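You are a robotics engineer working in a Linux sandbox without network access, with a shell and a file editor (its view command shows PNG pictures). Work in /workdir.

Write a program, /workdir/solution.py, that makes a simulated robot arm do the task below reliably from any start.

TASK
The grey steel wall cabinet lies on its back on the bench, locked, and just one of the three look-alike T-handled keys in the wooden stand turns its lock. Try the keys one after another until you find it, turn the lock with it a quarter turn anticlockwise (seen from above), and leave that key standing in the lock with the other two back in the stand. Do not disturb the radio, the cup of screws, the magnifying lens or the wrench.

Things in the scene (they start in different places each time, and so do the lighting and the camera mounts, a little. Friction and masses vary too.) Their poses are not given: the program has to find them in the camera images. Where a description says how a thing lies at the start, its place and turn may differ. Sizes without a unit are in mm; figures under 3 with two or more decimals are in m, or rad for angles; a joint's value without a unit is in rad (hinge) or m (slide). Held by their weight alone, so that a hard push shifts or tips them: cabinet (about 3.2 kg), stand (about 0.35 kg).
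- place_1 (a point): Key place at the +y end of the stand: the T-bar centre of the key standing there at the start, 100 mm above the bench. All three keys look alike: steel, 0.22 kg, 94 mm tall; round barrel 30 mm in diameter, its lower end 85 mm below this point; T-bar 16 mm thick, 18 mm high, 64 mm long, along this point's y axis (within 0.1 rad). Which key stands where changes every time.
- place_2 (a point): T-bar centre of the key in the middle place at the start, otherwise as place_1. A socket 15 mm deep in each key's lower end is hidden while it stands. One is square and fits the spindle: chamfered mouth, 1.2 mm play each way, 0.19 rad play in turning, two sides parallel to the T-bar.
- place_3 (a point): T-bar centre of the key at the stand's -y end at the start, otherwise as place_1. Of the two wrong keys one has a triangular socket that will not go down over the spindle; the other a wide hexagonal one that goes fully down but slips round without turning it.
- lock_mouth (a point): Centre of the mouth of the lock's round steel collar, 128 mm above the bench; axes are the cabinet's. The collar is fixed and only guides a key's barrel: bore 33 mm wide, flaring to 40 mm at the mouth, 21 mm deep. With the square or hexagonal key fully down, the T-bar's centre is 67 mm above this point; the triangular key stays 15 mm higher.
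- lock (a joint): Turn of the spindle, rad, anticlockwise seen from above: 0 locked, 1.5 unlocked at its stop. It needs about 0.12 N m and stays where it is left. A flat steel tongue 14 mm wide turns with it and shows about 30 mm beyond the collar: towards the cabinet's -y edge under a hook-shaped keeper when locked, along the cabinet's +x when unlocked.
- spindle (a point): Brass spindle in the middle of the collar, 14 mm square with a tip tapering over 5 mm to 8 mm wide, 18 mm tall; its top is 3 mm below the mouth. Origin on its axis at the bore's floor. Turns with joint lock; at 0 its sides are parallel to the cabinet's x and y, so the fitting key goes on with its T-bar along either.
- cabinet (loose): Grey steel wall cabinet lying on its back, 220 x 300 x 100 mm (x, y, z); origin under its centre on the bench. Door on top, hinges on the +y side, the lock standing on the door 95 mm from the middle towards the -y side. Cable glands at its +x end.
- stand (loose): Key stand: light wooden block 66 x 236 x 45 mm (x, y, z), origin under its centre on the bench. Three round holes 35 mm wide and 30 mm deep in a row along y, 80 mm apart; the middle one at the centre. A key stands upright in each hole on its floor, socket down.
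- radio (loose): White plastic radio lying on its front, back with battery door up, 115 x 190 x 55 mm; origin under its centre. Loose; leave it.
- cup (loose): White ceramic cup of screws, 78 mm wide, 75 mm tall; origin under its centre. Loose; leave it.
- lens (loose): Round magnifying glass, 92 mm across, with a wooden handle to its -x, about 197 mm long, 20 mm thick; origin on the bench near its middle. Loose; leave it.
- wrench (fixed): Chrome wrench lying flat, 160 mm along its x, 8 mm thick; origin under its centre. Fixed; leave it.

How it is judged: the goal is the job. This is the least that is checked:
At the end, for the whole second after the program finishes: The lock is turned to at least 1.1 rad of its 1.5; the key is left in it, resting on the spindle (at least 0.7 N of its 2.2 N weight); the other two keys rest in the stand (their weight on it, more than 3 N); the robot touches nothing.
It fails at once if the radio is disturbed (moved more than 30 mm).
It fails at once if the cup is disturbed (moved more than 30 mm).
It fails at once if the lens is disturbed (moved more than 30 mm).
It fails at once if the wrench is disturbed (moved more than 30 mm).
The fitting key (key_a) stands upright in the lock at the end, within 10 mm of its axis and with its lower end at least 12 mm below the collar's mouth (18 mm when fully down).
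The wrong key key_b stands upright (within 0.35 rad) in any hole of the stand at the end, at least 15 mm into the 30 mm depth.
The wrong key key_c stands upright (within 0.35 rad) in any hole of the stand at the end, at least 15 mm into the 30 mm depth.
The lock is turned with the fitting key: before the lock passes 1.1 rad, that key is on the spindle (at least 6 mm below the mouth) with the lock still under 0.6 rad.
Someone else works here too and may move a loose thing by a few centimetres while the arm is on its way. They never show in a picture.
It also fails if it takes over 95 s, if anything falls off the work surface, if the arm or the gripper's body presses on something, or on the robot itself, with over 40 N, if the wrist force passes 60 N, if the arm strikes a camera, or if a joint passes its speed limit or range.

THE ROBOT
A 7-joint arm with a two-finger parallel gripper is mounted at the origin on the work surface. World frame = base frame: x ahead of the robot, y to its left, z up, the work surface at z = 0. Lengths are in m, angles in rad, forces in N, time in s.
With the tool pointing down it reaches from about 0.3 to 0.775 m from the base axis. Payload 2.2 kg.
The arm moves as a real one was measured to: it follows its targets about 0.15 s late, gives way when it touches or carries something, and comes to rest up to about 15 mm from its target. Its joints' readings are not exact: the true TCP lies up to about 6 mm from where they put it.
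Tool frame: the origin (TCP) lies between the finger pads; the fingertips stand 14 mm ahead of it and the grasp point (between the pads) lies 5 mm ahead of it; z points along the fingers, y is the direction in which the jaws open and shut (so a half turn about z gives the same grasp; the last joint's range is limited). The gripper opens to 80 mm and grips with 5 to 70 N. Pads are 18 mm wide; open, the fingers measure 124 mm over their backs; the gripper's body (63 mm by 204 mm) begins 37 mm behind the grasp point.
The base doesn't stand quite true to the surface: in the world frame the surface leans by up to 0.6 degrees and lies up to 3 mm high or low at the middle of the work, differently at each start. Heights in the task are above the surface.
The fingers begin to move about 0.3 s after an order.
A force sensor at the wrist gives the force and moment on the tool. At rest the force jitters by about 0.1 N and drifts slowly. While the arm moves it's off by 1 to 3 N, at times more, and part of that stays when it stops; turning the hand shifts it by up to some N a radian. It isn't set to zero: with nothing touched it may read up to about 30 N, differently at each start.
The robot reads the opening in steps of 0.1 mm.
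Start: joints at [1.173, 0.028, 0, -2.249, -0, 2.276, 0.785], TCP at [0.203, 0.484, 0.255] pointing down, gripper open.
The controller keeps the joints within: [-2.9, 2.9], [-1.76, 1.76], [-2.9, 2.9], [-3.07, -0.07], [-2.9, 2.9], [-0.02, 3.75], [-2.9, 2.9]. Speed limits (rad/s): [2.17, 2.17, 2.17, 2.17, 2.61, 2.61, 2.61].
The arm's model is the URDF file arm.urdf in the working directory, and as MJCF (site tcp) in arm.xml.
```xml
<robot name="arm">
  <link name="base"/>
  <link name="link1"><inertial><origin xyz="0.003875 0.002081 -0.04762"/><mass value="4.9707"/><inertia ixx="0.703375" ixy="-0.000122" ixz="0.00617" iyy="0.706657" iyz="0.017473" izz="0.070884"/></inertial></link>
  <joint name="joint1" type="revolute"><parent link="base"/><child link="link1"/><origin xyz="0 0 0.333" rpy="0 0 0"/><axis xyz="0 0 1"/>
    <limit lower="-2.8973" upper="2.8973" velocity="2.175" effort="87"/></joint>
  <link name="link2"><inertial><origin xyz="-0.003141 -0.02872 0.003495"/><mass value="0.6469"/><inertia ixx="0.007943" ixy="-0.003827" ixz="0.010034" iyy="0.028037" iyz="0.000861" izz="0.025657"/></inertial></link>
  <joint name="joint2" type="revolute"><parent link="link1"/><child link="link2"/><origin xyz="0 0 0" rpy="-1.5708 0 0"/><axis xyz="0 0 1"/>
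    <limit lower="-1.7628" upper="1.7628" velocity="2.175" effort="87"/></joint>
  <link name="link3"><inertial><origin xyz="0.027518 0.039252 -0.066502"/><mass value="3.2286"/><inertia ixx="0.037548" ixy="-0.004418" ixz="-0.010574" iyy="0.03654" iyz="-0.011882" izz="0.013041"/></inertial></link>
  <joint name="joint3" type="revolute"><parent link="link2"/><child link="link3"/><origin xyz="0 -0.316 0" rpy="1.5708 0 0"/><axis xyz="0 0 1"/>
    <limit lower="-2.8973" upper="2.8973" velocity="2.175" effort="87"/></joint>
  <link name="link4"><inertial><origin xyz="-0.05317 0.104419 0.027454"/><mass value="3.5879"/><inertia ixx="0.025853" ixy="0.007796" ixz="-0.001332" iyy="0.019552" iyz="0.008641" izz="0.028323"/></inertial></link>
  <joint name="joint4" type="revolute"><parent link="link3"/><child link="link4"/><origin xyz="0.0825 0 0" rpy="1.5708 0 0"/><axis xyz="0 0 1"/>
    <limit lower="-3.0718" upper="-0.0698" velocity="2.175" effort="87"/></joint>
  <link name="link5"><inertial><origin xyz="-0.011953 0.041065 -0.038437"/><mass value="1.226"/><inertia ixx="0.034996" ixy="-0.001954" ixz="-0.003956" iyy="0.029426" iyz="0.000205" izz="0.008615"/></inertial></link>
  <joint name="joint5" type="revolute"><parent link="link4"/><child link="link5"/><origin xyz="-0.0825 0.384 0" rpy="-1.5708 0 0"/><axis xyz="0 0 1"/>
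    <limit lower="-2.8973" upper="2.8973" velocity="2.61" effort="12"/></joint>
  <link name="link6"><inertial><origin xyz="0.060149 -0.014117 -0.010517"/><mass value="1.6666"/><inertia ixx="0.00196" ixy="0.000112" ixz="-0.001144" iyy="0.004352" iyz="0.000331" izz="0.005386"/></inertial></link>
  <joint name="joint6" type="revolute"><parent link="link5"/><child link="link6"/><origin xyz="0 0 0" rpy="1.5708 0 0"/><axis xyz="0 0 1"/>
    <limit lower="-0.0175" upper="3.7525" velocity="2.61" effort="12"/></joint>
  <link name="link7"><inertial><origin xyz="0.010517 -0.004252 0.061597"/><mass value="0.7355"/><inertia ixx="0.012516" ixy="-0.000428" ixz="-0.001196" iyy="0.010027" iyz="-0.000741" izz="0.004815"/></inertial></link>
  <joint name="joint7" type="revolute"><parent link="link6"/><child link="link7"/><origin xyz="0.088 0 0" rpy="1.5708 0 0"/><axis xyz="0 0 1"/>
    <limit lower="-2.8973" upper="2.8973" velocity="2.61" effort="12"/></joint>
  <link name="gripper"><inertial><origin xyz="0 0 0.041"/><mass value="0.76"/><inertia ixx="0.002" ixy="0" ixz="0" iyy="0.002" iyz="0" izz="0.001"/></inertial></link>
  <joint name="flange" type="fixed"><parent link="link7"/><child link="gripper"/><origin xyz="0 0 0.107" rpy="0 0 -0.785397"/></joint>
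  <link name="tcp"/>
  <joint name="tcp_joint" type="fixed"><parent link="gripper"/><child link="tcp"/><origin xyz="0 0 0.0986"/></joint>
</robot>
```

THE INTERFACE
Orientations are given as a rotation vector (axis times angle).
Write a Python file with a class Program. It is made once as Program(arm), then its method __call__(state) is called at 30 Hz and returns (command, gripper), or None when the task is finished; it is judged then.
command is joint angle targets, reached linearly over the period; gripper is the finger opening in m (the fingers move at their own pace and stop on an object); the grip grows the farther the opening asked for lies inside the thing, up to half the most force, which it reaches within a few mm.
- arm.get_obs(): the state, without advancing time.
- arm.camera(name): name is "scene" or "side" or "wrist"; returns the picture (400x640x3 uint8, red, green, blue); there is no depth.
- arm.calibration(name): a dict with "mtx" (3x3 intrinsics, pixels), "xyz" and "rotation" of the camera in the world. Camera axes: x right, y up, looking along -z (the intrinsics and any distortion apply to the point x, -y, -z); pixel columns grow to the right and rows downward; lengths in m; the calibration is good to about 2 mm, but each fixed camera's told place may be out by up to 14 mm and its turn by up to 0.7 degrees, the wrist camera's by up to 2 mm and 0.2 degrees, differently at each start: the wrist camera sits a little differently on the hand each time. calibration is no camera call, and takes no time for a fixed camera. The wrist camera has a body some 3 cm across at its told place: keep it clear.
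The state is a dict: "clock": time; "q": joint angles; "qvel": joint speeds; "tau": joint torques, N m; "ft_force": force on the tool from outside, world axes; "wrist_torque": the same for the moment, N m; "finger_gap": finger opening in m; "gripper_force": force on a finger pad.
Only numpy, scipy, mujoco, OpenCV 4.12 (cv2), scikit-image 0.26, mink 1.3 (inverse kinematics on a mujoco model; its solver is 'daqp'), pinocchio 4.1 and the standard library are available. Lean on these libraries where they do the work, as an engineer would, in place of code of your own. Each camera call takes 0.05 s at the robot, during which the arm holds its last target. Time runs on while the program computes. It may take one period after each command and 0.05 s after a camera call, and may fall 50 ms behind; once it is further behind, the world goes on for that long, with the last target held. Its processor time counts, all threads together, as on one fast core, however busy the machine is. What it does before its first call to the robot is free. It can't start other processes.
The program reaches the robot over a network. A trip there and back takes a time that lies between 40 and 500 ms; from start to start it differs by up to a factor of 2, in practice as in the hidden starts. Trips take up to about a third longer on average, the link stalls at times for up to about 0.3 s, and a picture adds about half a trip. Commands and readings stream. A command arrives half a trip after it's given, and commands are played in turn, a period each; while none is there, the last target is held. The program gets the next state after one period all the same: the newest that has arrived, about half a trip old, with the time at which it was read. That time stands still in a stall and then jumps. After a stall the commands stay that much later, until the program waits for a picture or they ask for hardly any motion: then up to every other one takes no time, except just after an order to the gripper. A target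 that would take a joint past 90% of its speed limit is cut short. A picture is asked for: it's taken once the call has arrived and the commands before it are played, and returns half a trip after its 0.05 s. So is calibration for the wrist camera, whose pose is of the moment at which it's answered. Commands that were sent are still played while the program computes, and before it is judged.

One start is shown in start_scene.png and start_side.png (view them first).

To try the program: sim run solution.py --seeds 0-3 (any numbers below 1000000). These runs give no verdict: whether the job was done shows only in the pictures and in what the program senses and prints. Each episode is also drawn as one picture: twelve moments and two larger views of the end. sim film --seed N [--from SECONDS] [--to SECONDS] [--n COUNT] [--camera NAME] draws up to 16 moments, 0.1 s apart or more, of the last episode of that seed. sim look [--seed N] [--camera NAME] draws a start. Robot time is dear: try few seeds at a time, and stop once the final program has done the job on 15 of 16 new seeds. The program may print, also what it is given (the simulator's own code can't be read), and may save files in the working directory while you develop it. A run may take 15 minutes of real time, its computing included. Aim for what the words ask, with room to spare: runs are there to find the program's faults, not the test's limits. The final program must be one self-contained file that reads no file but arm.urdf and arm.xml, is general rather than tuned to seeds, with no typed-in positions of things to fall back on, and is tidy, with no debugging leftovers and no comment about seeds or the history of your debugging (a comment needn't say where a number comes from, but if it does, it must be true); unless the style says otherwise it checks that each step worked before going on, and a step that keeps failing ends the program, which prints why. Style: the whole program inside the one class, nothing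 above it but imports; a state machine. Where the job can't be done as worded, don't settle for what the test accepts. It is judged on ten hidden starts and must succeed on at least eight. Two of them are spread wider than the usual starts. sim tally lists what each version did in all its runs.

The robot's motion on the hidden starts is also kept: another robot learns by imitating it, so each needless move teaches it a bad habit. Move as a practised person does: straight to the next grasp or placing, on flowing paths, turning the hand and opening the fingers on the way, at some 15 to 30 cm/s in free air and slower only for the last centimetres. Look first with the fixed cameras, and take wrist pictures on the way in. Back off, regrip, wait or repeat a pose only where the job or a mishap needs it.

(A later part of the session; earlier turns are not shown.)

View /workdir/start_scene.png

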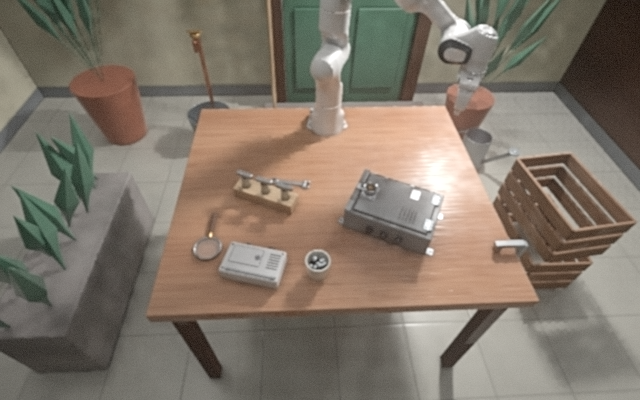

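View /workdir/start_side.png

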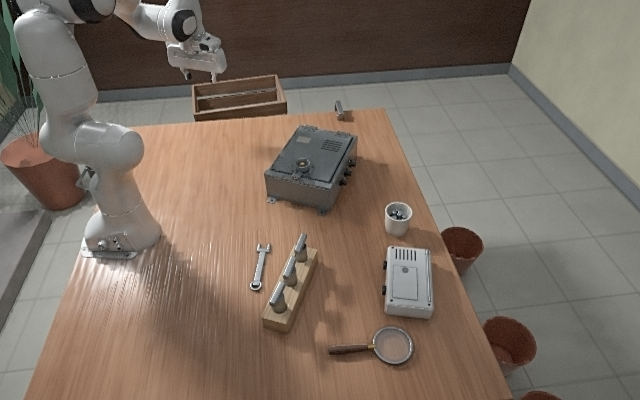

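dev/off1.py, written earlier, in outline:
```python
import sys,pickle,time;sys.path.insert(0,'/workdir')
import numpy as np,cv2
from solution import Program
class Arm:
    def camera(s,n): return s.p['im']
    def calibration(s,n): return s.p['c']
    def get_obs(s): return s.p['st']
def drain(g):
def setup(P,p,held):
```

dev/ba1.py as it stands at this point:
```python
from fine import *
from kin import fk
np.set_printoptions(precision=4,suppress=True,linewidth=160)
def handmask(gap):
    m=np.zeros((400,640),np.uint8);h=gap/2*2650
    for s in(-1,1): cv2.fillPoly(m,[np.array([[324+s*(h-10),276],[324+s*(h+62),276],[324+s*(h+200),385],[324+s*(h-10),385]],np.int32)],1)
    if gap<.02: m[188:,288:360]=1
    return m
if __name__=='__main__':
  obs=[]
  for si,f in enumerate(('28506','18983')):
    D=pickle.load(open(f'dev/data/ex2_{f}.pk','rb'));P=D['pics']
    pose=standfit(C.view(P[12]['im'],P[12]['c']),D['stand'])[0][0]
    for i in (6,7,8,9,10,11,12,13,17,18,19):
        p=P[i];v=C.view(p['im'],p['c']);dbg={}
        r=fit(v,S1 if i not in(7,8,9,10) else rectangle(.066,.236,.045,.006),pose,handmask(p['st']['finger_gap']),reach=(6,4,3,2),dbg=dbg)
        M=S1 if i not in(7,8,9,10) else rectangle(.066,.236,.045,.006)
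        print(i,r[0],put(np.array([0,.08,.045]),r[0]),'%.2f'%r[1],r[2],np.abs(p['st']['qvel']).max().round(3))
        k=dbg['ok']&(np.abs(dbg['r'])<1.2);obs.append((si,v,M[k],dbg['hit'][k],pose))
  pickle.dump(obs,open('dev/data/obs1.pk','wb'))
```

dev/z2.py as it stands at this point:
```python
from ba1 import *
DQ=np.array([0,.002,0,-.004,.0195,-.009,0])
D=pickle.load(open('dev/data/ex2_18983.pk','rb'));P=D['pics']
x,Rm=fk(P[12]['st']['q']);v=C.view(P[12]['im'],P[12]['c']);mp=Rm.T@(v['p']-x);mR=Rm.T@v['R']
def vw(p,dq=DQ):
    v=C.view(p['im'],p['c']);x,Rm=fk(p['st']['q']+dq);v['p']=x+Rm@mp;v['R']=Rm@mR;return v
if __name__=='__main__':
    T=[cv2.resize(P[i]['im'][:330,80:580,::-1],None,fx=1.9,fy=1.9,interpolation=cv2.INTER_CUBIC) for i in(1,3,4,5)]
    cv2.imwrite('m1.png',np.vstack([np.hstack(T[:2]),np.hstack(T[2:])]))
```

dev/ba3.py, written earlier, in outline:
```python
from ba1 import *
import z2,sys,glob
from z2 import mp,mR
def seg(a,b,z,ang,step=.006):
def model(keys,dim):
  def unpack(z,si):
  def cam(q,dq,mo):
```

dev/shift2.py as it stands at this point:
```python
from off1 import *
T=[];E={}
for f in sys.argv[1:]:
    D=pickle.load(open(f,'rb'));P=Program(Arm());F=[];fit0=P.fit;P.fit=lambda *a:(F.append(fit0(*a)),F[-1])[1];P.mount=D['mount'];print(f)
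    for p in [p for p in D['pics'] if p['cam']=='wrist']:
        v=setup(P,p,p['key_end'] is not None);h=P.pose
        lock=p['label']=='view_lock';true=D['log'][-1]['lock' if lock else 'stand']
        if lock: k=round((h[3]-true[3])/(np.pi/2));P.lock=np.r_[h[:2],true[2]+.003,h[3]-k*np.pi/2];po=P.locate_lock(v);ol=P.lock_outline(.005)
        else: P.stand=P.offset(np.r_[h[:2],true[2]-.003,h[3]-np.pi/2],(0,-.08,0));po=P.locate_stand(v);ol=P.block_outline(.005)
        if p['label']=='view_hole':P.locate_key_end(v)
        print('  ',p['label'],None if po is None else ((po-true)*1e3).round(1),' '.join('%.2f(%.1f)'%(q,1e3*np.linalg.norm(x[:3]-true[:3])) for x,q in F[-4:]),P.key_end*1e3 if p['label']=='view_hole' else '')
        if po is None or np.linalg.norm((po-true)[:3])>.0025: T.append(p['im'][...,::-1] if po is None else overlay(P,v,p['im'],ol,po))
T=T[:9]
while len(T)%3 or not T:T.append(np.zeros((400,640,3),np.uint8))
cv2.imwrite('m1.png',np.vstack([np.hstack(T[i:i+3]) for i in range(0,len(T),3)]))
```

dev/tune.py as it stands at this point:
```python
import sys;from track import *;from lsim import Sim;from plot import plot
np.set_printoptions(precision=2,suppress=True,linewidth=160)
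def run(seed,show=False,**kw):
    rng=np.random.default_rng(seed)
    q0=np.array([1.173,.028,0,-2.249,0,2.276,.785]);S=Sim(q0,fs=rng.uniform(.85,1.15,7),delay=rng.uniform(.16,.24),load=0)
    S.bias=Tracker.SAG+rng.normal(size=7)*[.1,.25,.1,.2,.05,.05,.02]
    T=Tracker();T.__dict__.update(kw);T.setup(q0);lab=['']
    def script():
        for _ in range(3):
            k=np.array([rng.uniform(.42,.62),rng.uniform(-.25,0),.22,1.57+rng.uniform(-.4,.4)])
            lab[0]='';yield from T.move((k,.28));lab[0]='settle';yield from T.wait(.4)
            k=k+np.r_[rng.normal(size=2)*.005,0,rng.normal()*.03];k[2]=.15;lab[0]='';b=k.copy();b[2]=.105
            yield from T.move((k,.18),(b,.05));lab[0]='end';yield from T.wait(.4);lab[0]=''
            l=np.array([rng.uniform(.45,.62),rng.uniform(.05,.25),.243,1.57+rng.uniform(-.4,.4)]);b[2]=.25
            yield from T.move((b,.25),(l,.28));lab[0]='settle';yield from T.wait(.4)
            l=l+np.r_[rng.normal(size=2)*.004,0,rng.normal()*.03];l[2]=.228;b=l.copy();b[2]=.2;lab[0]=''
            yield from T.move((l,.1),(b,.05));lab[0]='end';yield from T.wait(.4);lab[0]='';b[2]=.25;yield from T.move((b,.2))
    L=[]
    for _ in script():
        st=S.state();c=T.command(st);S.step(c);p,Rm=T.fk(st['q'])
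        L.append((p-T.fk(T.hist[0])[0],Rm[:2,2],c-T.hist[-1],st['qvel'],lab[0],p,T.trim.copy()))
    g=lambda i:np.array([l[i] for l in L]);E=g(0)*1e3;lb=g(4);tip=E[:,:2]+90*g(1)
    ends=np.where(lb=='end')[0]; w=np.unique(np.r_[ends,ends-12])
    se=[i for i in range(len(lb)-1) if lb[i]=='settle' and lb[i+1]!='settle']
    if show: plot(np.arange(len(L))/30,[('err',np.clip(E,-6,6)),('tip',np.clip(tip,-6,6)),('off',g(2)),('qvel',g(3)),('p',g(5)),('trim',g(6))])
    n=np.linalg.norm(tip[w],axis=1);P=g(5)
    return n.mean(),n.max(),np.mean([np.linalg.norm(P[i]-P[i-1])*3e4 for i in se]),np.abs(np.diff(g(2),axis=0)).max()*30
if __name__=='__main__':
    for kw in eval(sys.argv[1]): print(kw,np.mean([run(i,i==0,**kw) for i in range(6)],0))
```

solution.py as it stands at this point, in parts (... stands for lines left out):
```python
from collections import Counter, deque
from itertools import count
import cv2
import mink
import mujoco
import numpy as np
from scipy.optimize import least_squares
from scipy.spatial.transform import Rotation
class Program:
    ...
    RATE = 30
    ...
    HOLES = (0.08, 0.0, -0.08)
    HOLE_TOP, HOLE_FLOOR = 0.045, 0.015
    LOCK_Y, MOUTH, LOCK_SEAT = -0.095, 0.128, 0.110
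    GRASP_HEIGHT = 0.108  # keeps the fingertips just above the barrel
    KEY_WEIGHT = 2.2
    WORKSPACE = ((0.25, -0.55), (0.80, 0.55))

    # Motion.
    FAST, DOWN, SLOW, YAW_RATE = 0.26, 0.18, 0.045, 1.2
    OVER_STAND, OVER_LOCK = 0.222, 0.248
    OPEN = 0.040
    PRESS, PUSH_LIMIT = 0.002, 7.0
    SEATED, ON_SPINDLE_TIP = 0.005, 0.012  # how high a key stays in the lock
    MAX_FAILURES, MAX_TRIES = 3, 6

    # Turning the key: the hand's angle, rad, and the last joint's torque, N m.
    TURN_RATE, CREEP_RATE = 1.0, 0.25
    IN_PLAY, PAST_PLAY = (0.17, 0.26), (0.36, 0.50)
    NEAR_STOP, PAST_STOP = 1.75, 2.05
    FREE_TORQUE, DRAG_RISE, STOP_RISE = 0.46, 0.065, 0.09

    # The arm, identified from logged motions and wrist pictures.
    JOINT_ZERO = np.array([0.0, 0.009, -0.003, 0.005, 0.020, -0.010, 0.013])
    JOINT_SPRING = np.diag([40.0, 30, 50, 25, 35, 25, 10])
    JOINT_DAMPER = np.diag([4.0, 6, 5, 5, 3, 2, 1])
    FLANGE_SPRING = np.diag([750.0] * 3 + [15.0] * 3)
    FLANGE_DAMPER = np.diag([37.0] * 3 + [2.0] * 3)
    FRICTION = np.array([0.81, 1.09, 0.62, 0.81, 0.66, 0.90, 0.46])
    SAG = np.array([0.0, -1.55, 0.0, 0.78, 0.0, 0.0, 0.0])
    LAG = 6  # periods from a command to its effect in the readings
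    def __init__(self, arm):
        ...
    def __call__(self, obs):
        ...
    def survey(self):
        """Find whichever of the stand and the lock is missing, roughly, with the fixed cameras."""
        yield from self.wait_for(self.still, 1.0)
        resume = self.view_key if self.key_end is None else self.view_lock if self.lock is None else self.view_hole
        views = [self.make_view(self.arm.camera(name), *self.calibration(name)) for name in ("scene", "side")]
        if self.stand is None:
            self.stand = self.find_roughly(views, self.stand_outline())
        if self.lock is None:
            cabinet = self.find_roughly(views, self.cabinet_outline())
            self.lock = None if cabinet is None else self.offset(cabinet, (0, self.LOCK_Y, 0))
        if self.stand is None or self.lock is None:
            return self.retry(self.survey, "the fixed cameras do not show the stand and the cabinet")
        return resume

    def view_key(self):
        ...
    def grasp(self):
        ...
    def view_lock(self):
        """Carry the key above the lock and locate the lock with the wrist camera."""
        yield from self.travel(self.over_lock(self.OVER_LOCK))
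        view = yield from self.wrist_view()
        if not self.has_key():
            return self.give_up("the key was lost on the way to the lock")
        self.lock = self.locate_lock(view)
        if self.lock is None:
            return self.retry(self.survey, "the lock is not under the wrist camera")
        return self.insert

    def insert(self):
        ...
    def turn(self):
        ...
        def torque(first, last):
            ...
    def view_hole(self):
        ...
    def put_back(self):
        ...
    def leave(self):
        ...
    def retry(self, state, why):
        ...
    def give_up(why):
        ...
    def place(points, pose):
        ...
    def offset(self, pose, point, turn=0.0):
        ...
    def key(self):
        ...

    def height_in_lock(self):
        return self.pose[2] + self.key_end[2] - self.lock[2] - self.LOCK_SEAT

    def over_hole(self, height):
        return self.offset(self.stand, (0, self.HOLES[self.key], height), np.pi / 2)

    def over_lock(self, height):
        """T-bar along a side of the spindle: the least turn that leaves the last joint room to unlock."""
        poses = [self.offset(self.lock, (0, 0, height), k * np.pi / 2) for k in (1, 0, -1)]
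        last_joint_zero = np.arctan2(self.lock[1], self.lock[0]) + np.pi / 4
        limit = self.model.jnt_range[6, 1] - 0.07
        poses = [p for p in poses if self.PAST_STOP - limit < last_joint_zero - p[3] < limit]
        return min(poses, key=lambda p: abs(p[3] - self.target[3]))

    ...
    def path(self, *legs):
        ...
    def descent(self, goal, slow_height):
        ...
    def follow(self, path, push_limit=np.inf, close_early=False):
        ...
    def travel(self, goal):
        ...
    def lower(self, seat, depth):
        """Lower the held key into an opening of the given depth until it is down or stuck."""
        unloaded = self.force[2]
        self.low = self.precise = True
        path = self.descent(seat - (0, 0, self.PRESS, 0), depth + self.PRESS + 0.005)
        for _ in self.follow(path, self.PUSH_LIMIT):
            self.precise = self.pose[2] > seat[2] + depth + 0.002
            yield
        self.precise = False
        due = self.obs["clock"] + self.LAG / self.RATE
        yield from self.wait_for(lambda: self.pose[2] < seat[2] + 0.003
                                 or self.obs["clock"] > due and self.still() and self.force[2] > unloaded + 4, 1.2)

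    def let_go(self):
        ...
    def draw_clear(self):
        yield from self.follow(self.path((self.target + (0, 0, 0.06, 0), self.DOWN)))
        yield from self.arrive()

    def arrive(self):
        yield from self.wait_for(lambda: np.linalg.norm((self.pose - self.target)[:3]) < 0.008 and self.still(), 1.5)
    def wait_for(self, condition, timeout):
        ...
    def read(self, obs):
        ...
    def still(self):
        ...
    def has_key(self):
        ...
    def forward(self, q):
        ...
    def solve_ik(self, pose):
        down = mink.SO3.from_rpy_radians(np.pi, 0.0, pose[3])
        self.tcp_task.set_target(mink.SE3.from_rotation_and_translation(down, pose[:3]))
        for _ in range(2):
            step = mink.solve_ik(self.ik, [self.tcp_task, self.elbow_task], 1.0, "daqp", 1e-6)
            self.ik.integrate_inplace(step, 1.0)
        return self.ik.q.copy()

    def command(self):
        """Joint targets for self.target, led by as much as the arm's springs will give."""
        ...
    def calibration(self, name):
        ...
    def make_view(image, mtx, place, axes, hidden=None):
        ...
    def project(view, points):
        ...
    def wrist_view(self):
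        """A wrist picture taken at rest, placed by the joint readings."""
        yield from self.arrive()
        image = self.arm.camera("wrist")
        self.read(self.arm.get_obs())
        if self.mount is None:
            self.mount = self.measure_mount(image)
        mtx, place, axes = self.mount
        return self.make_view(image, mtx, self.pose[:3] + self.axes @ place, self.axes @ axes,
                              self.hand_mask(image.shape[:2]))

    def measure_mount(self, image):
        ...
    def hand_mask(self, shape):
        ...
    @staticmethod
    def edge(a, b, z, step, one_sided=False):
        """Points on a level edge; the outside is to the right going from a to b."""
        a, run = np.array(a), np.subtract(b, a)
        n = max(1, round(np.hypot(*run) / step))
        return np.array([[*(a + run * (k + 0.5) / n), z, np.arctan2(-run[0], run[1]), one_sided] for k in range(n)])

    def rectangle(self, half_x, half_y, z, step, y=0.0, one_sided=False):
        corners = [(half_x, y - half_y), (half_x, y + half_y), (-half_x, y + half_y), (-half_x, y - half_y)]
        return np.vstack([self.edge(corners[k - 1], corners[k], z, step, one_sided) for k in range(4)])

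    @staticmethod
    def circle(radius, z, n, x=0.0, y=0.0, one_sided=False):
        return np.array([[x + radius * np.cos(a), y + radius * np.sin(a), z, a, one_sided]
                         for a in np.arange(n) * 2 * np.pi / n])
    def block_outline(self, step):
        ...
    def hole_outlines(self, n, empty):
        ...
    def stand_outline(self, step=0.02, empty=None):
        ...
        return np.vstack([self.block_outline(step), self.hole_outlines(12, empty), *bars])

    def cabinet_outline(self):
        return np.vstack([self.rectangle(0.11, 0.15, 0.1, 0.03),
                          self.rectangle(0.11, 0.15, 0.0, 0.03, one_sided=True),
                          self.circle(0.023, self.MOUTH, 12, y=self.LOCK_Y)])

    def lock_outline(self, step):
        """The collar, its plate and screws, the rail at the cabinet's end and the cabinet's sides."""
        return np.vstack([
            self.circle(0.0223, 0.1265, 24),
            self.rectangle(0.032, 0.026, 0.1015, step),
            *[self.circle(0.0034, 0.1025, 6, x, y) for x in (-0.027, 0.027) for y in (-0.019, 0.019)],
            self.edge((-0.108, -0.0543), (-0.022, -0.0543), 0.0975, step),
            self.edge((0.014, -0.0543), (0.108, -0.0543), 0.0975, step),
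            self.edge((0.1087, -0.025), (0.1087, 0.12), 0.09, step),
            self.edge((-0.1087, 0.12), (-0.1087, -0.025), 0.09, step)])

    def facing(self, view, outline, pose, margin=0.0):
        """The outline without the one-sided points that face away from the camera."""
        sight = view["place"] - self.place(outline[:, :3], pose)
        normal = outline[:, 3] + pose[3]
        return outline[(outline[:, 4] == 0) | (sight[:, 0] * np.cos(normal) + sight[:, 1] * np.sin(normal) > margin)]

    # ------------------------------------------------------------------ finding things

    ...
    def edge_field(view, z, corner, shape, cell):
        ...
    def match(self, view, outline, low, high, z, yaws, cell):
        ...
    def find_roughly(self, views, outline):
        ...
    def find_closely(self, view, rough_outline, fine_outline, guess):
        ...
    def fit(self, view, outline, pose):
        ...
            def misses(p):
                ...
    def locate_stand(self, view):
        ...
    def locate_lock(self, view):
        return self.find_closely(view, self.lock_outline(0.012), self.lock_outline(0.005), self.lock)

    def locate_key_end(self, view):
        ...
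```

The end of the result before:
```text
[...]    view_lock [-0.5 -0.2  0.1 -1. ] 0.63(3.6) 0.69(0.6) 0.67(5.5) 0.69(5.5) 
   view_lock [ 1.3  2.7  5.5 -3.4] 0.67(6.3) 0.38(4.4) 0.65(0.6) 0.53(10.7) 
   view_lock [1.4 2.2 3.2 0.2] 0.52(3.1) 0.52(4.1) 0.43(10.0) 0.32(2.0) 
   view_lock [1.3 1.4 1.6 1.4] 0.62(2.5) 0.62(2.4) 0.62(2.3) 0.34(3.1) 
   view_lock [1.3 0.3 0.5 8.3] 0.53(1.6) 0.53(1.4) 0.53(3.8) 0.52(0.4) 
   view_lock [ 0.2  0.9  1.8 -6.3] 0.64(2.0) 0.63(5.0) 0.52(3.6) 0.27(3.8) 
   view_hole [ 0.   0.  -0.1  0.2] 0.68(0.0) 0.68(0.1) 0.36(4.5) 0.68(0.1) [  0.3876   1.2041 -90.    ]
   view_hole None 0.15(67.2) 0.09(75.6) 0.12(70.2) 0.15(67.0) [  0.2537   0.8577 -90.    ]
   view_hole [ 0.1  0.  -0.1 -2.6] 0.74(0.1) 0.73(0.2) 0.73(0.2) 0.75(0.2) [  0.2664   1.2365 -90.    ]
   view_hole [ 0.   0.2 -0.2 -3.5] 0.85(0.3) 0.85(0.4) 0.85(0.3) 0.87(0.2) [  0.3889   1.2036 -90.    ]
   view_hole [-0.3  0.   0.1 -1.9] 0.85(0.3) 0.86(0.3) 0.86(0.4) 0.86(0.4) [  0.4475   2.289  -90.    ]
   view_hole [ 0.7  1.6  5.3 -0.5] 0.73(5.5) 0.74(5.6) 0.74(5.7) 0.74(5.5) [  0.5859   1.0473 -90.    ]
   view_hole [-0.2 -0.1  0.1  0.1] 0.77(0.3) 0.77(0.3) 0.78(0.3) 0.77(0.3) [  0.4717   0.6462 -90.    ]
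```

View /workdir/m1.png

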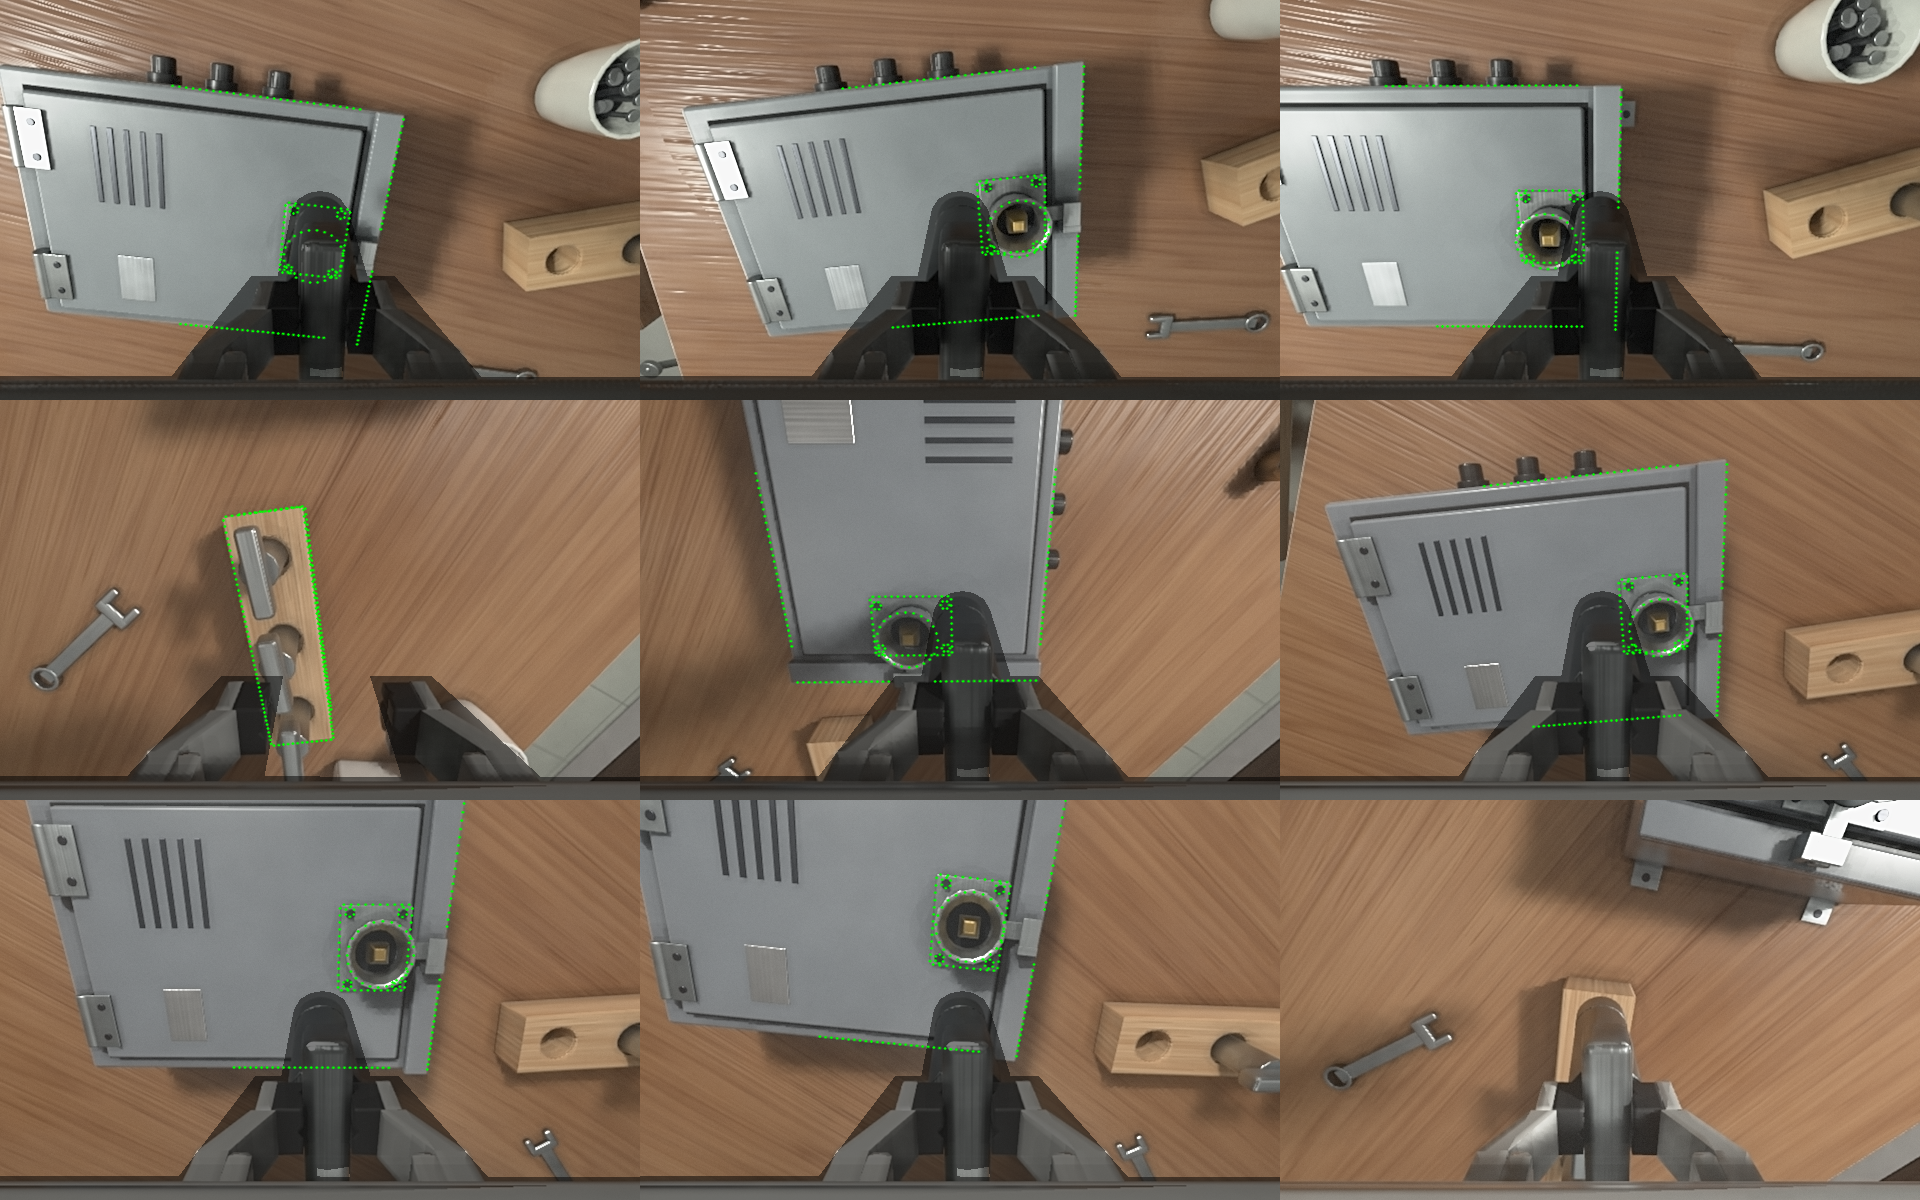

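```bash
cd /workdir; cat > dev/z5.py <<'E'
from off1 import *
T=[]
for f,idx in(('ex3_7',(15,12)),('ex3_9',(15,8))):
    D=pickle.load(open(f'dev/data/{f}.pk','rb'));P=Program(Arm());P.mount=D['mount'];W=[p for p in D['pics'] if p['cam']=='wrist'];L=D['log'][-1]['lock']
    for i in idx:
        p=W[i];v=setup(P,p,1);r=.0005;o=P.place([-.13,.27,.0965],L);c,s=np.cos(L[3]),np.sin(L[3])
        A=np.c_[[c*r,s*r,0],[s*r,-c*r,0],o-v['place']];im=cv2.warpPerspective(p['im'][...,::-1],v['matrix']@A,(520,700),flags=cv2.INTER_CUBIC|cv2.WARP_INVERSE_MAP)
        T.append(im)
cv2.imwrite('m1.png',np.hstack([T[0],T[2],T[3]]))
E
python dev/z5.py
```

View /workdir/m1.png

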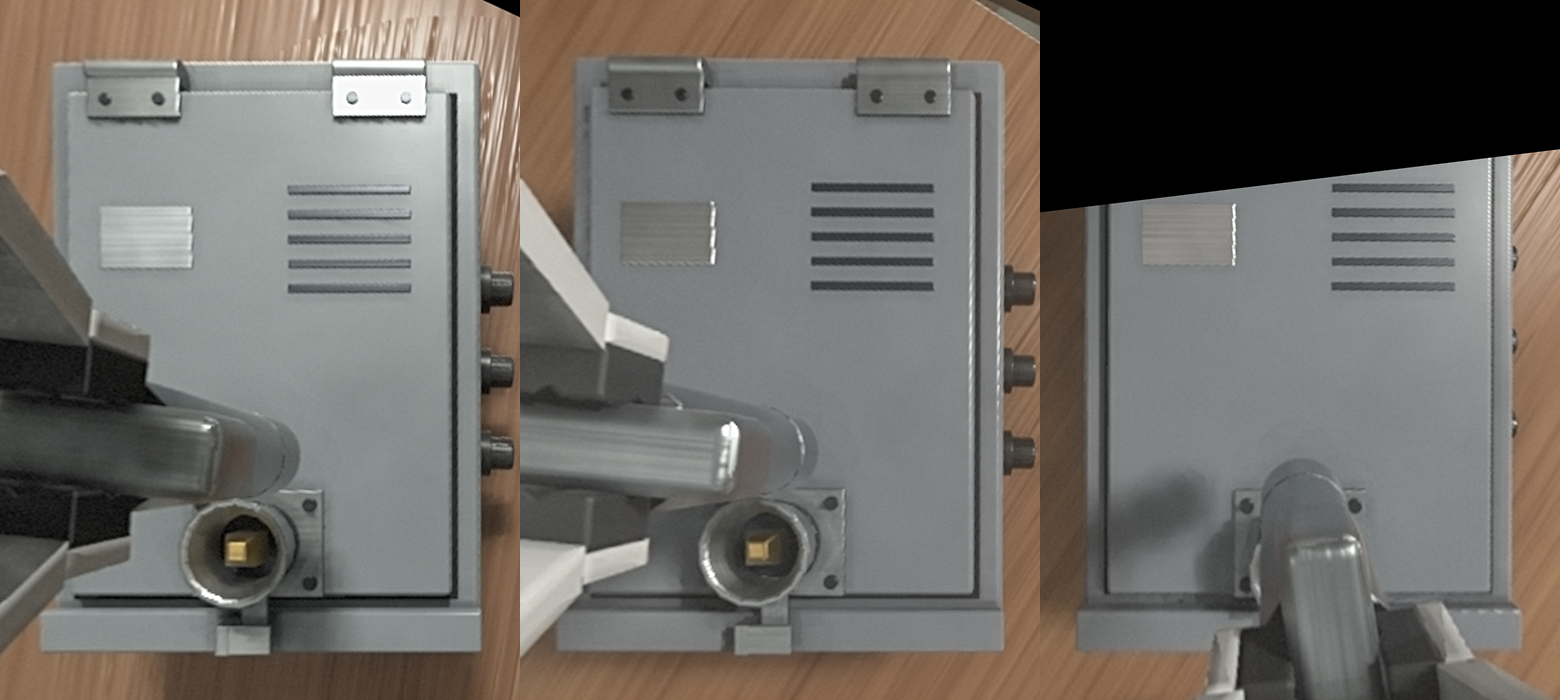

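```bash
cd /workdir; cat > dev/ba4.py <<'E'
from ba1 import *
import z2,sys
from z2 import mp,mR
from ba3 import seg,H
from solution import Program
vent=lambda k:np.vstack([seg((.018,y+s*.002),(.073,y+s*.002),.097,s*H,.011) for y in .1515+.0125*np.arange(-2,3) for s in(-1,1)]) if k==0 else np.vstack([seg((x,y-.001),(x,y+.001),.097,a) for y in .1515+.0125*np.arange(-2,3) for x,a in((.015,np.pi),(.076,0))])
G={'rail':np.vstack([seg((-.108,-.055),(-.022,-.055),.1,-H),seg((.014,-.055),(.108,-.055),.1,-H)]),
'railend':np.vstack([seg((s*.11,-.054),(s*.11,-.036),.1,H-s*H,.004) for s in(-1,1)]),
'body':np.vstack([seg((s*.11,-.025),(s*.11,.24),.09,H-s*H,.008) for s in(-1,1)]),
'far':seg((-.035,.245),(.035,.245),.09,H),
'screw':np.vstack([circle(.0035,.105,8,a*.027,b*.019) for a in(-1,1) for b in(-1,1)]),
'collar':circle(.0223,.128,24),
'plate':np.vstack([seg((-.03,.026),(.03,.026),.103,H)]+[seg((s*.032,-.01),(s*.032,.024),.103,H-s*H) for s in(-1,1)]),
'vent':np.vstack([vent(0),vent(1)]),'label':rectangle(.0235,.015,.097,.008,-.0565,.152)}
G['vent'][:,2]=G['label'][:,2]=.099
names=list(G);NG=len(names)
def model(dim):
    M=[]
    for i,k in enumerate(names):
        m=G[k].copy();m[:,0]+=dim[i,0]*np.cos(m[:,3])+dim[i,2];m[:,1]+=dim[i,0]*np.sin(m[:,3])+dim[i,3];m[:,2]+=dim[i,1];m[:,4]=i;M.append(m)
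    return np.vstack(M)
files=['ex2_28506','ex2_18983','ex3_7','ex3_9'];N=len(files)
Ds=[pickle.load(open(f'dev/data/{f}.pk','rb')) for f in files];K=Ds[0]['pics'][0]['c']['mtx']
init=[np.array([.5714,.1342,-.0039,.2052]),np.array([.5408,.171,.0007,.1545])]+[D['log'][-1]['lock']-[0,0,.0025,0] for D in Ds[2:]]
PS=[[p for i,p in enumerate(D['pics']) if p['cam']=='wrist' and(p['label'] in('lock','view_lock') or p['label']=='carry' and i<17)] for D in Ds]
ds=np.tile([.002,.003,1e-6,1e-6],(NG,1));ds[0,1]=1e-6;ds[-2:,2:]=.002
sig=np.r_[ds.ravel(),np.tile(np.r_[[.1]*4,[.005]*2,[.001]*3,[.002]*3],N)];z=np.zeros(len(sig));DQ=Program.JOINT_ZERO
def unpack(z,si):
    y=z*sig;s=y[4*NG+12*si:][:12];return y[:4*NG].reshape(NG,4),np.r_[init[si]+s[:4],s[4:6]],s[6:]
FK=[[fk(p['st']['q']+DQ) for p in ps] for ps in PS]
def cam(f,mo): return dict(p=f[0]+f[1]@(mp+mo[:3]),R=f[1]@mR@R.from_rotvec(mo[3:]).as_matrix(),K=K)
for it in range(4):
    O=[]
    for si in range(N):
      dim,po,mo=unpack(z,si)
      for p,f in zip(PS[si],FK[si]):
        v=dict(cam(f,mo),im=p['im']);dbg={}
        fit(v,model(dim),po,handmask(p['st']['finger_gap']),reach=(3,2) if it<2 else (2,),dbg=dbg,sig=(.002,.002,.002,.01,.001,.001))
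        ok=dbg['ok']&(np.abs(dbg['r'])<2);O.append((si,f,ok,dbg['hit'][ok]))
    def res(z,split=False):
      out=[];U=[unpack(z,si) for si in range(N)];M0=model(U[0][0])
      for si,f,ok,hit in O:
        dim,po,mo=U[si];M=M0[ok];X=M[:,:3];uu=proj(cam(f,mo),put(np.r_[X,X+1e-3*np.c_[-np.sin(M[:,3]),np.cos(M[:,3]),0*M[:,0]]],po));u=uu[:len(X)];t=uu[len(X):]-u;t/=np.linalg.norm(t,axis=1)[:,None]
        out.append(((u-hit)*t[:,::-1]*[1,-1]).sum(1))
      return out if split else np.r_[np.concatenate(out)/.5,z]
    z=least_squares(res,z,loss='soft_l1',max_nfev=10).x
r=np.concatenate(res(z,True));gi=np.concatenate([model(0*ds)[o[2],4] for o in O])
for i,k in enumerate(names): print(k,unpack(z,0)[0][i]*1e3,'%.2f'%r[gi==i].std(),(gi==i).sum())
for si in range(N): print(*unpack(z,si)[1:])
E
PYTHONPATH=/workdir python dev/ba4.py
```

```text
Traceback (most recent call last):
  File "/workdir/dev/ba4.py", line 1, in <module>
    from ba1 import *
  File "/workdir/dev/ba1.py", line 1, in <module>
    from fine import *
  File "/workdir/dev/fine.py", line 1, in <module>
    import numpy as np,cv2,pickle,time
ModuleNotFoundError: No module named 'cv2'
```

```bash
cd /workdir; sed -i 's/^from solution import Program/sys.path.insert(0,"\/workdir");from solution import Program/' dev/ba4.py; python dev/ba4.py
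```

```text
rail [-1.1395 -0.     -0.      0.    ] 0.34 919
railend [-0.5449 -0.1947  0.      0.    ] 0.55 214
body [-1.4656  2.3234  0.0002  0.    ] 0.74 1561
far [ 0.7177  0.9726 -0.      0.    ] 0.75 104
screw [-0.3586 -0.3614 -0.0002 -0.0001] 0.90 937
collar [-0.3924  1.7876  0.0001 -0.0001] 0.90 758
plate [-0.0265  0.2067 -0.0001  0.0001] 0.75 733
vent [-0.0033  1.3888 -0.5089 -1.3065] 0.80 1443
label [-0.8116  3.0998  0.     -1.0558] 0.27 48
[ 0.5714  0.1337 -0.0031  0.206  -0.0001 -0.0086] [-0.0013 -0.0005 -0.0001  0.0005  0.0056  0.    ]
[ 0.5402  0.1707  0.0016  0.1552  0.0029 -0.0002] [-0.0011  0.0013 -0.0003  0.0018 -0.0019 -0.0006]
[ 0.5411  0.1706  0.0015  0.1559  0.0025 -0.0039] [-0.0007 -0.     -0.0001  0.0002  0.0043  0.001 ]
[ 0.4762  0.2368 -0.003   0.5624 -0.0069 -0.0012] [ 0.     -0.0015  0.     -0.004   0.0035  0.0014]
```

```bash
cd /workdir; python - <<'E'
s=open('dev/ba4.py').read()
s=s.replace("def cam(f,mo)","NP=sum(map(len,PS));n0=len(sig);sig=np.r_[sig,np.tile([.0015]*3+[.004]*3,NP)];z=np.zeros(len(sig));dev=lambda z,k:(z*sig)[n0+6*k:][:6]\ndef cam(f,mo)")
s=s.replace("v=dict(cam(f,mo),im","v=dict(cam(f,mo+dev(z,len(O))),im")
s=s.replace("for si,f,ok,hit in O:","for k,(si,f,ok,hit) in enumerate(O):").replace("uu=proj(cam(f,mo),","uu=proj(cam(f,mo+dev(z,k)),")
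s=s.replace("    z=least_squares(res,z,loss='soft_l1',max_nfev=10).x","""    for _ in range(3):
        r0=res(z);n=len(r0)-len(z);ends=np.cumsum([len(o[3]) for o in O]);J=np.zeros((len(r0),len(z)));J[n:]=np.eye(len(z))
        for j in range(n0): e=np.zeros(len(z));e[j]=1e-3;J[:n,j]=(res(z+e)-r0)[:n]/1e-3
        for j in range(6):
            e=np.zeros(len(z));e[n0+j::6]=1e-3;dr=(res(z+e)-r0)[:n]/1e-3
            for k,b in enumerate(ends): a=b-len(O[k][3]);J[a:b,n0+6*k+j]=dr[a:b]
        w=np.r_[1/np.sqrt(1+r0[:n]**2),np.ones(len(z))];z=z-np.linalg.lstsq(J*w[:,None],r0*w,rcond=None)[0]""")
s+="print(np.array([dev(z,k) for k in range(NP)]).std(0))\n"
open('dev/ba5.py','w').write(s)
E
time python dev/ba5.py
```

```text
rail [ 0.2061 -0.      0.     -0.    ] 0.28 915
railend [ 2.6962 -1.5655 -0.     -0.    ] 0.48 209
body [0.7022 2.2461 0.0001 0.    ] 0.46 1597
far [4.62   1.0455 0.     0.    ] 0.68 97
screw [-0.0834 -0.5588 -0.0001 -0.    ] 0.88 964
collar [ 0.2601  1.1945  0.0001 -0.    ] 0.92 751
plate [ 0.6321 -0.3284  0.      0.    ] 0.63 729
vent [0.1903 0.6156 0.7811 1.8671] 0.54 1439
label [ 0.2048  0.3664 -0.      4.1095] 0.51 50
[ 0.5709  0.1343 -0.0076  0.2067  0.0002 -0.0024] [ 0.0001  0.0012 -0.     -0.0003 -0.0014 -0.0009]
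[ 0.5403  0.1704 -0.0032  0.1562  0.0054 -0.0015] [ 0.0006  0.0002 -0.     -0.0003  0.0006  0.0001]
[ 0.5407  0.1708 -0.0037  0.1565  0.0051 -0.0018] [ 0.0009  0.0007 -0.     -0.0009  0.0006  0.0001]
[ 0.4765  0.2372 -0.0078  0.5632 -0.0024 -0.0002] [ 0.001   0.0001 -0.     -0.002  -0.0011 -0.0001]
[0.0011 0.0009 0.0007 0.0031 0.0032 0.0016]

real	0m7.754s
user	0m13.923s
sys	0m0.237s
```

```bash
cd /workdir; cat > dev/var.py <<'E'
from off1 import *
rng=np.random.default_rng(0)
TR={'ex2_28506':[.5704,.1345,-.0015,.206],'ex2_18983':[.5402,.1710,.0036,.1552],'ex3_7':[.5411,.1708,.0036,.1559],'ex3_9':[.4762,.2368,-.0005,.5624]}
data=[]
for f,tr in TR.items():
    D=pickle.load(open(f'dev/data/{f}.pk','rb'));P=Program(Arm())
    if 'mount' in D:P.mount=D['mount']
    for i,p in enumerate(D['pics']):
        if p['cam']=='wrist' and(p['label'] in('lock','view_lock') or p['label']=='carry' and i<17):
            v=setup(P,p,p['st']['finger_gap']<.03);data.append((f,v,np.array(tr),round((P.pose[3]-tr[3])/1.57)))
def parts(s,st):
    return dict(collar=s.circle(.0223,.1265,24),plate=s.rectangle(.032,.026,.1015,st),screw=np.vstack([s.circle(.0034,.1025,6,x,y) for x in(-.027,.027) for y in(-.019,.019)]),
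     rail=np.vstack([s.edge((-.108,-.054),(-.022,-.054),.0975,st),s.edge((.014,-.054),(.108,-.054),.0975,st)]),
     short=np.vstack([s.edge((.1087,-.025),(.1087,.12),.09,st),s.edge((-.1087,.12),(-.1087,-.025),.09,st)]),
     long=np.vstack([s.edge((.1087,-.025),(.1087,.24),.09,st),s.edge((-.1087,.24),(-.1087,-.025),.09,st)]),
     far=s.edge((.035,.245),(-.035,.245),.089,st),
     ends=np.vstack([s.edge((.1095,-.054),(.1095,-.036),.0975,st),s.edge((-.1095,-.036),(-.1095,-.054),.0975,st)]),
     vent=np.vstack([s.rectangle(.0305,.002,.098,2*st,y=.1502+.0123*k)+[.045,0,0,0,0] for k in range(-2,3)]))
for keys in('collar plate screw rail short','collar plate screw rail long far ends','collar plate screw rail long far ends vent','collar plate rail long far ends vent','collar plate rail long far ends','plate rail long far ends','rail long far ends'):
    P.lock_outline=lambda st:np.vstack([parts(P,st)[k] for k in keys.split()]);E=[];t=time.time()
    for f,v,tr,k in data:
        for _ in range(3):
            P.lock=tr+np.r_[rng.uniform(-.04,.04,2),rng.uniform(-.006,.006),rng.uniform(-.1,.1)];po=P.locate_lock(v);E.append(np.r_[(po-tr)[:3]*1e3 if po is not None else [np.nan]*3,k])
    E=np.array(E);print(keys,'none',np.isnan(E[:,0]).sum(),'%.3f'%((time.time()-t)/len(E)))
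    for k in(0,1): e=E[E[:,3]==k];xy=np.hypot(e[:,0],e[:,1]);print('    k',k,'xy mean %.1f max %.1f  z mean %.1f sd %.1f range %.1f %.1f'%(np.nanmean(xy),np.nanmax(xy),np.nanmean(e[:,2]),np.nanstd(e[:,2]),np.nanmin(e[:,2]),np.nanmax(e[:,2])))
E
python dev/var.py
```

```text
collar plate screw rail short none 0 0.080
    k 0 xy mean 1.9 max 10.7  z mean -0.2 sd 2.4 range -11.8 3.8
    k 1 xy mean 0.9 max 3.0  z mean -0.2 sd 1.0 range -1.9 1.5
collar plate screw rail long far ends none 0 0.104
    k 0 xy mean 1.6 max 3.4  z mean 0.4 sd 1.1 range -2.9 2.6
    k 1 xy mean 0.9 max 2.6  z mean -0.2 sd 0.9 range -1.8 1.4
collar plate screw rail long far ends vent none 0 0.121
    k 0 xy mean 1.6 max 3.1  z mean 0.2 sd 1.1 range -3.0 2.2
    k 1 xy mean 0.8 max 2.4  z mean -0.3 sd 0.8 range -1.8 1.4
collar plate rail long far ends vent none 0 0.111
    k 0 xy mean 1.7 max 3.1  z mean 0.4 sd 1.0 range -2.7 2.2
    k 1 xy mean 0.8 max 2.4  z mean -0.3 sd 0.8 range -1.8 1.5
collar plate rail long far ends none 0 0.092
    k 0 xy mean 2.2 max 8.6  z mean -0.4 sd 3.2 range -12.3 2.5
    k 1 xy mean 1.2 max 20.3  z mean -0.2 sd 0.9 range -1.9 1.4
plate rail long far ends none 0 0.081
    k 0 xy mean 2.2 max 11.3  z mean -0.1 sd 2.7 range -11.2 2.3
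    k 1 xy mean 2.0 max 64.7  z mean -0.2 sd 0.9 range -1.9 1.5
rail long far ends none 0 0.068
    k 0 xy mean 3.4 max 29.2  z mean -0.2 sd 3.1 range -11.1 6.0
    k 1 xy mean 3.5 max 33.6  z mean -1.3 sd 3.7 range -15.2 7.4
```

```bash
cd /workdir; python - <<'E'
s=open('solution.py').read()
def sub(a,b):
    global s
    assert s.count(a)==1,a
    s=s.replace(a,b)
def between(a,b,new):
    global s
    i,j=s.index(a),s.index(b);s=s[:i]+new+s[j:]
between("    def lock_outline(","    def facing(",'''    def lock_outline(self, step):
        """The collar, its plate and screws, the door's vents and the cabinet's upper edges."""
        edges = [((-0.108, -0.054), (-0.022, -0.054), 0.0975), ((0.014, -0.054), (0.108, -0.054), 0.0975),
                 ((0.1095, -0.054), (0.1095, -0.036), 0.0975), ((-0.1095, -0.036), (-0.1095, -0.054), 0.0975),
                 ((0.1087, -0.025), (0.1087, 0.24), 0.09), ((-0.1087, 0.24), (-0.1087, -0.025), 0.09),
                 ((0.035, 0.245), (-0.035, 0.245), 0.089)]
        return np.vstack([
            self.circle(0.0223, 0.1265, 24),
            self.rectangle(0.032, 0.026, 0.1015, step),
            *[self.circle(0.0034, 0.1025, 6, x, y) for x in (-0.027, 0.027) for y in (-0.019, 0.019)],
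            *[self.rectangle(0.0305, 0.002, 0.098, 2 * step, 0.045, 0.1502 + 0.0123 * k) for k in range(-2, 3)],
            *[self.edge(a, b, z, step) for a, b, z in edges]])

''')
sub("""    def rectangle(self, half_x, half_y, z, step, y=0.0, one_sided=False):
        corners = [(half_x, y - half_y), (half_x, y + half_y), (-half_x, y + half_y), (-half_x, y - half_y)]
""","""    def rectangle(self, half_x, half_y, z, step, x=0.0, y=0.0, one_sided=False):
        corners = np.array([(1, -1), (1, 1), (-1, 1), (-1, -1)]) * (half_x, half_y) + (x, y)
""")
sub("self.lock_outline(0.012), self.lock_outline(0.005)","self.lock_outline(0.016), self.lock_outline(0.007)")
sub("0.005, 0.012  # how high","0.007, 0.011  # how high")
sub("unloaded + 4","unloaded + 2.5")
sub("self.over_lock(self.OVER_LOCK))","self.over_lock(self.OVER_LOCK, spare=0.08))")
sub("def over_lock(self, height):","def over_lock(self, height, spare=0.0):")
sub("self.model.jnt_range[6, 1] - 0.07","self.model.jnt_range[6, 1] - 0.07 - spare")
sub('''        yield from self.arrive()
        image = self.arm.camera("wrist")
        self.read(self.arm.get_obs())
''','''        for _ in range(2):
            yield from self.arrive()
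            image = self.arm.camera("wrist")
            self.read(self.arm.get_obs())
            if self.still():
                break
''')
sub("    # The arm, identified from logged motions and wrist pictures.","    # The arm: offsets of its readings, springs, dampers, friction and the weight it sags under.")
sub("""        resume = self.view_key if self.key_end is None else self.view_lock if self.lock is None else self.view_hole
""","""        if self.key_end is None:
            resume = self.view_key
        else:
            resume = self.view_lock if self.lock is None else self.view_hole
""")
open('solution.py','w').write(s)
s=open('dev/var.py').read()
s=s[:s.index("for keys in(")]+"for keys in('solution',):\n    E=[];t=time.time()\n"+s[s.index("    for f,v,tr,k in data:"):]
open('dev/var2.py','w').write(s)
E
python dev/var2.py; python dev/shift2.py dev/data/ex3_* | grep -c None
cat > dev/fault_tail.py <<'E'

_Sol = Program
class Program(_Sol):
    n = Counter()
    def locate_stand(s, v):
        p = super().locate_stand(v); s.n['s'] += 1
        if s.n['s'] == 1: return s.offset(p, (.024, 0, 0))
        if s.n['s'] == 3: return None
        if s.n['s'] == 4: return s.offset(p, (0, .008, 0))
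        return p
    def locate_lock(s, v):
        p = super().locate_lock(v); s.n['l'] += 1
        if s.n['l'] == 1: return None
        if s.n['l'] == 2: return s.offset(p, (.012, 0, 0))
        if s.n['l'] > 3: return s.offset(p, (0, .0035, 0))
        return p
E
cat solution.py dev/fault_tail.py dev/wrap_tail.py > dev/fault.py; mv dev/data/run_* dev/old/; sim run dev/fault.py --seeds 3; python dev/turns.py dev/data/run_*
```

```text
solution none 0 0.091
    k 0 xy mean 1.6 max 3.1  z mean 0.4 sd 0.8 range -1.5 2.2
    k 1 xy mean 0.8 max 2.5  z mean -0.3 sd 0.8 range -1.8 1.4
1
seed 3: ran (23.48 s, 0.73 s of it while the program computed)
  peaks (forces smoothed over 0.04 s; joint_speed as a share of its limit): {'wrist_N': 17.87, 'joint_speed': 0.61}; upsets: ['cabinet was moved 25 mm at 2.0 s']
  printed:
    0.0 view_key | 3.9 grasp | trying again: the fingers did not get hold of the T-bar
    5.7 view_key | 6.7 grasp | trying again: the fingers did not get hold of the T-bar
    8.6 view_key | trying again: the stand is not under the wrist camera
    11.0 grasp | 12.9 view_lock | trying again: the lock is not under the wrist camera
    16.5 insert | 18.0 turn | key 1 turned the lock to its stop
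    20.7 leave | tag 28506
seed 3 drawn, picture: /workdir/pics/film_27_3.png
1 run
dev/data/run_28506.pk
  17.9 insert left -0.5 xy [-2.2 -0.6] F [-1.1 -0.4 -0.1] maxFxy 1.8 end [  0.    0.  -93.1] obj [584.3 137.   -0.3 205. ]
```

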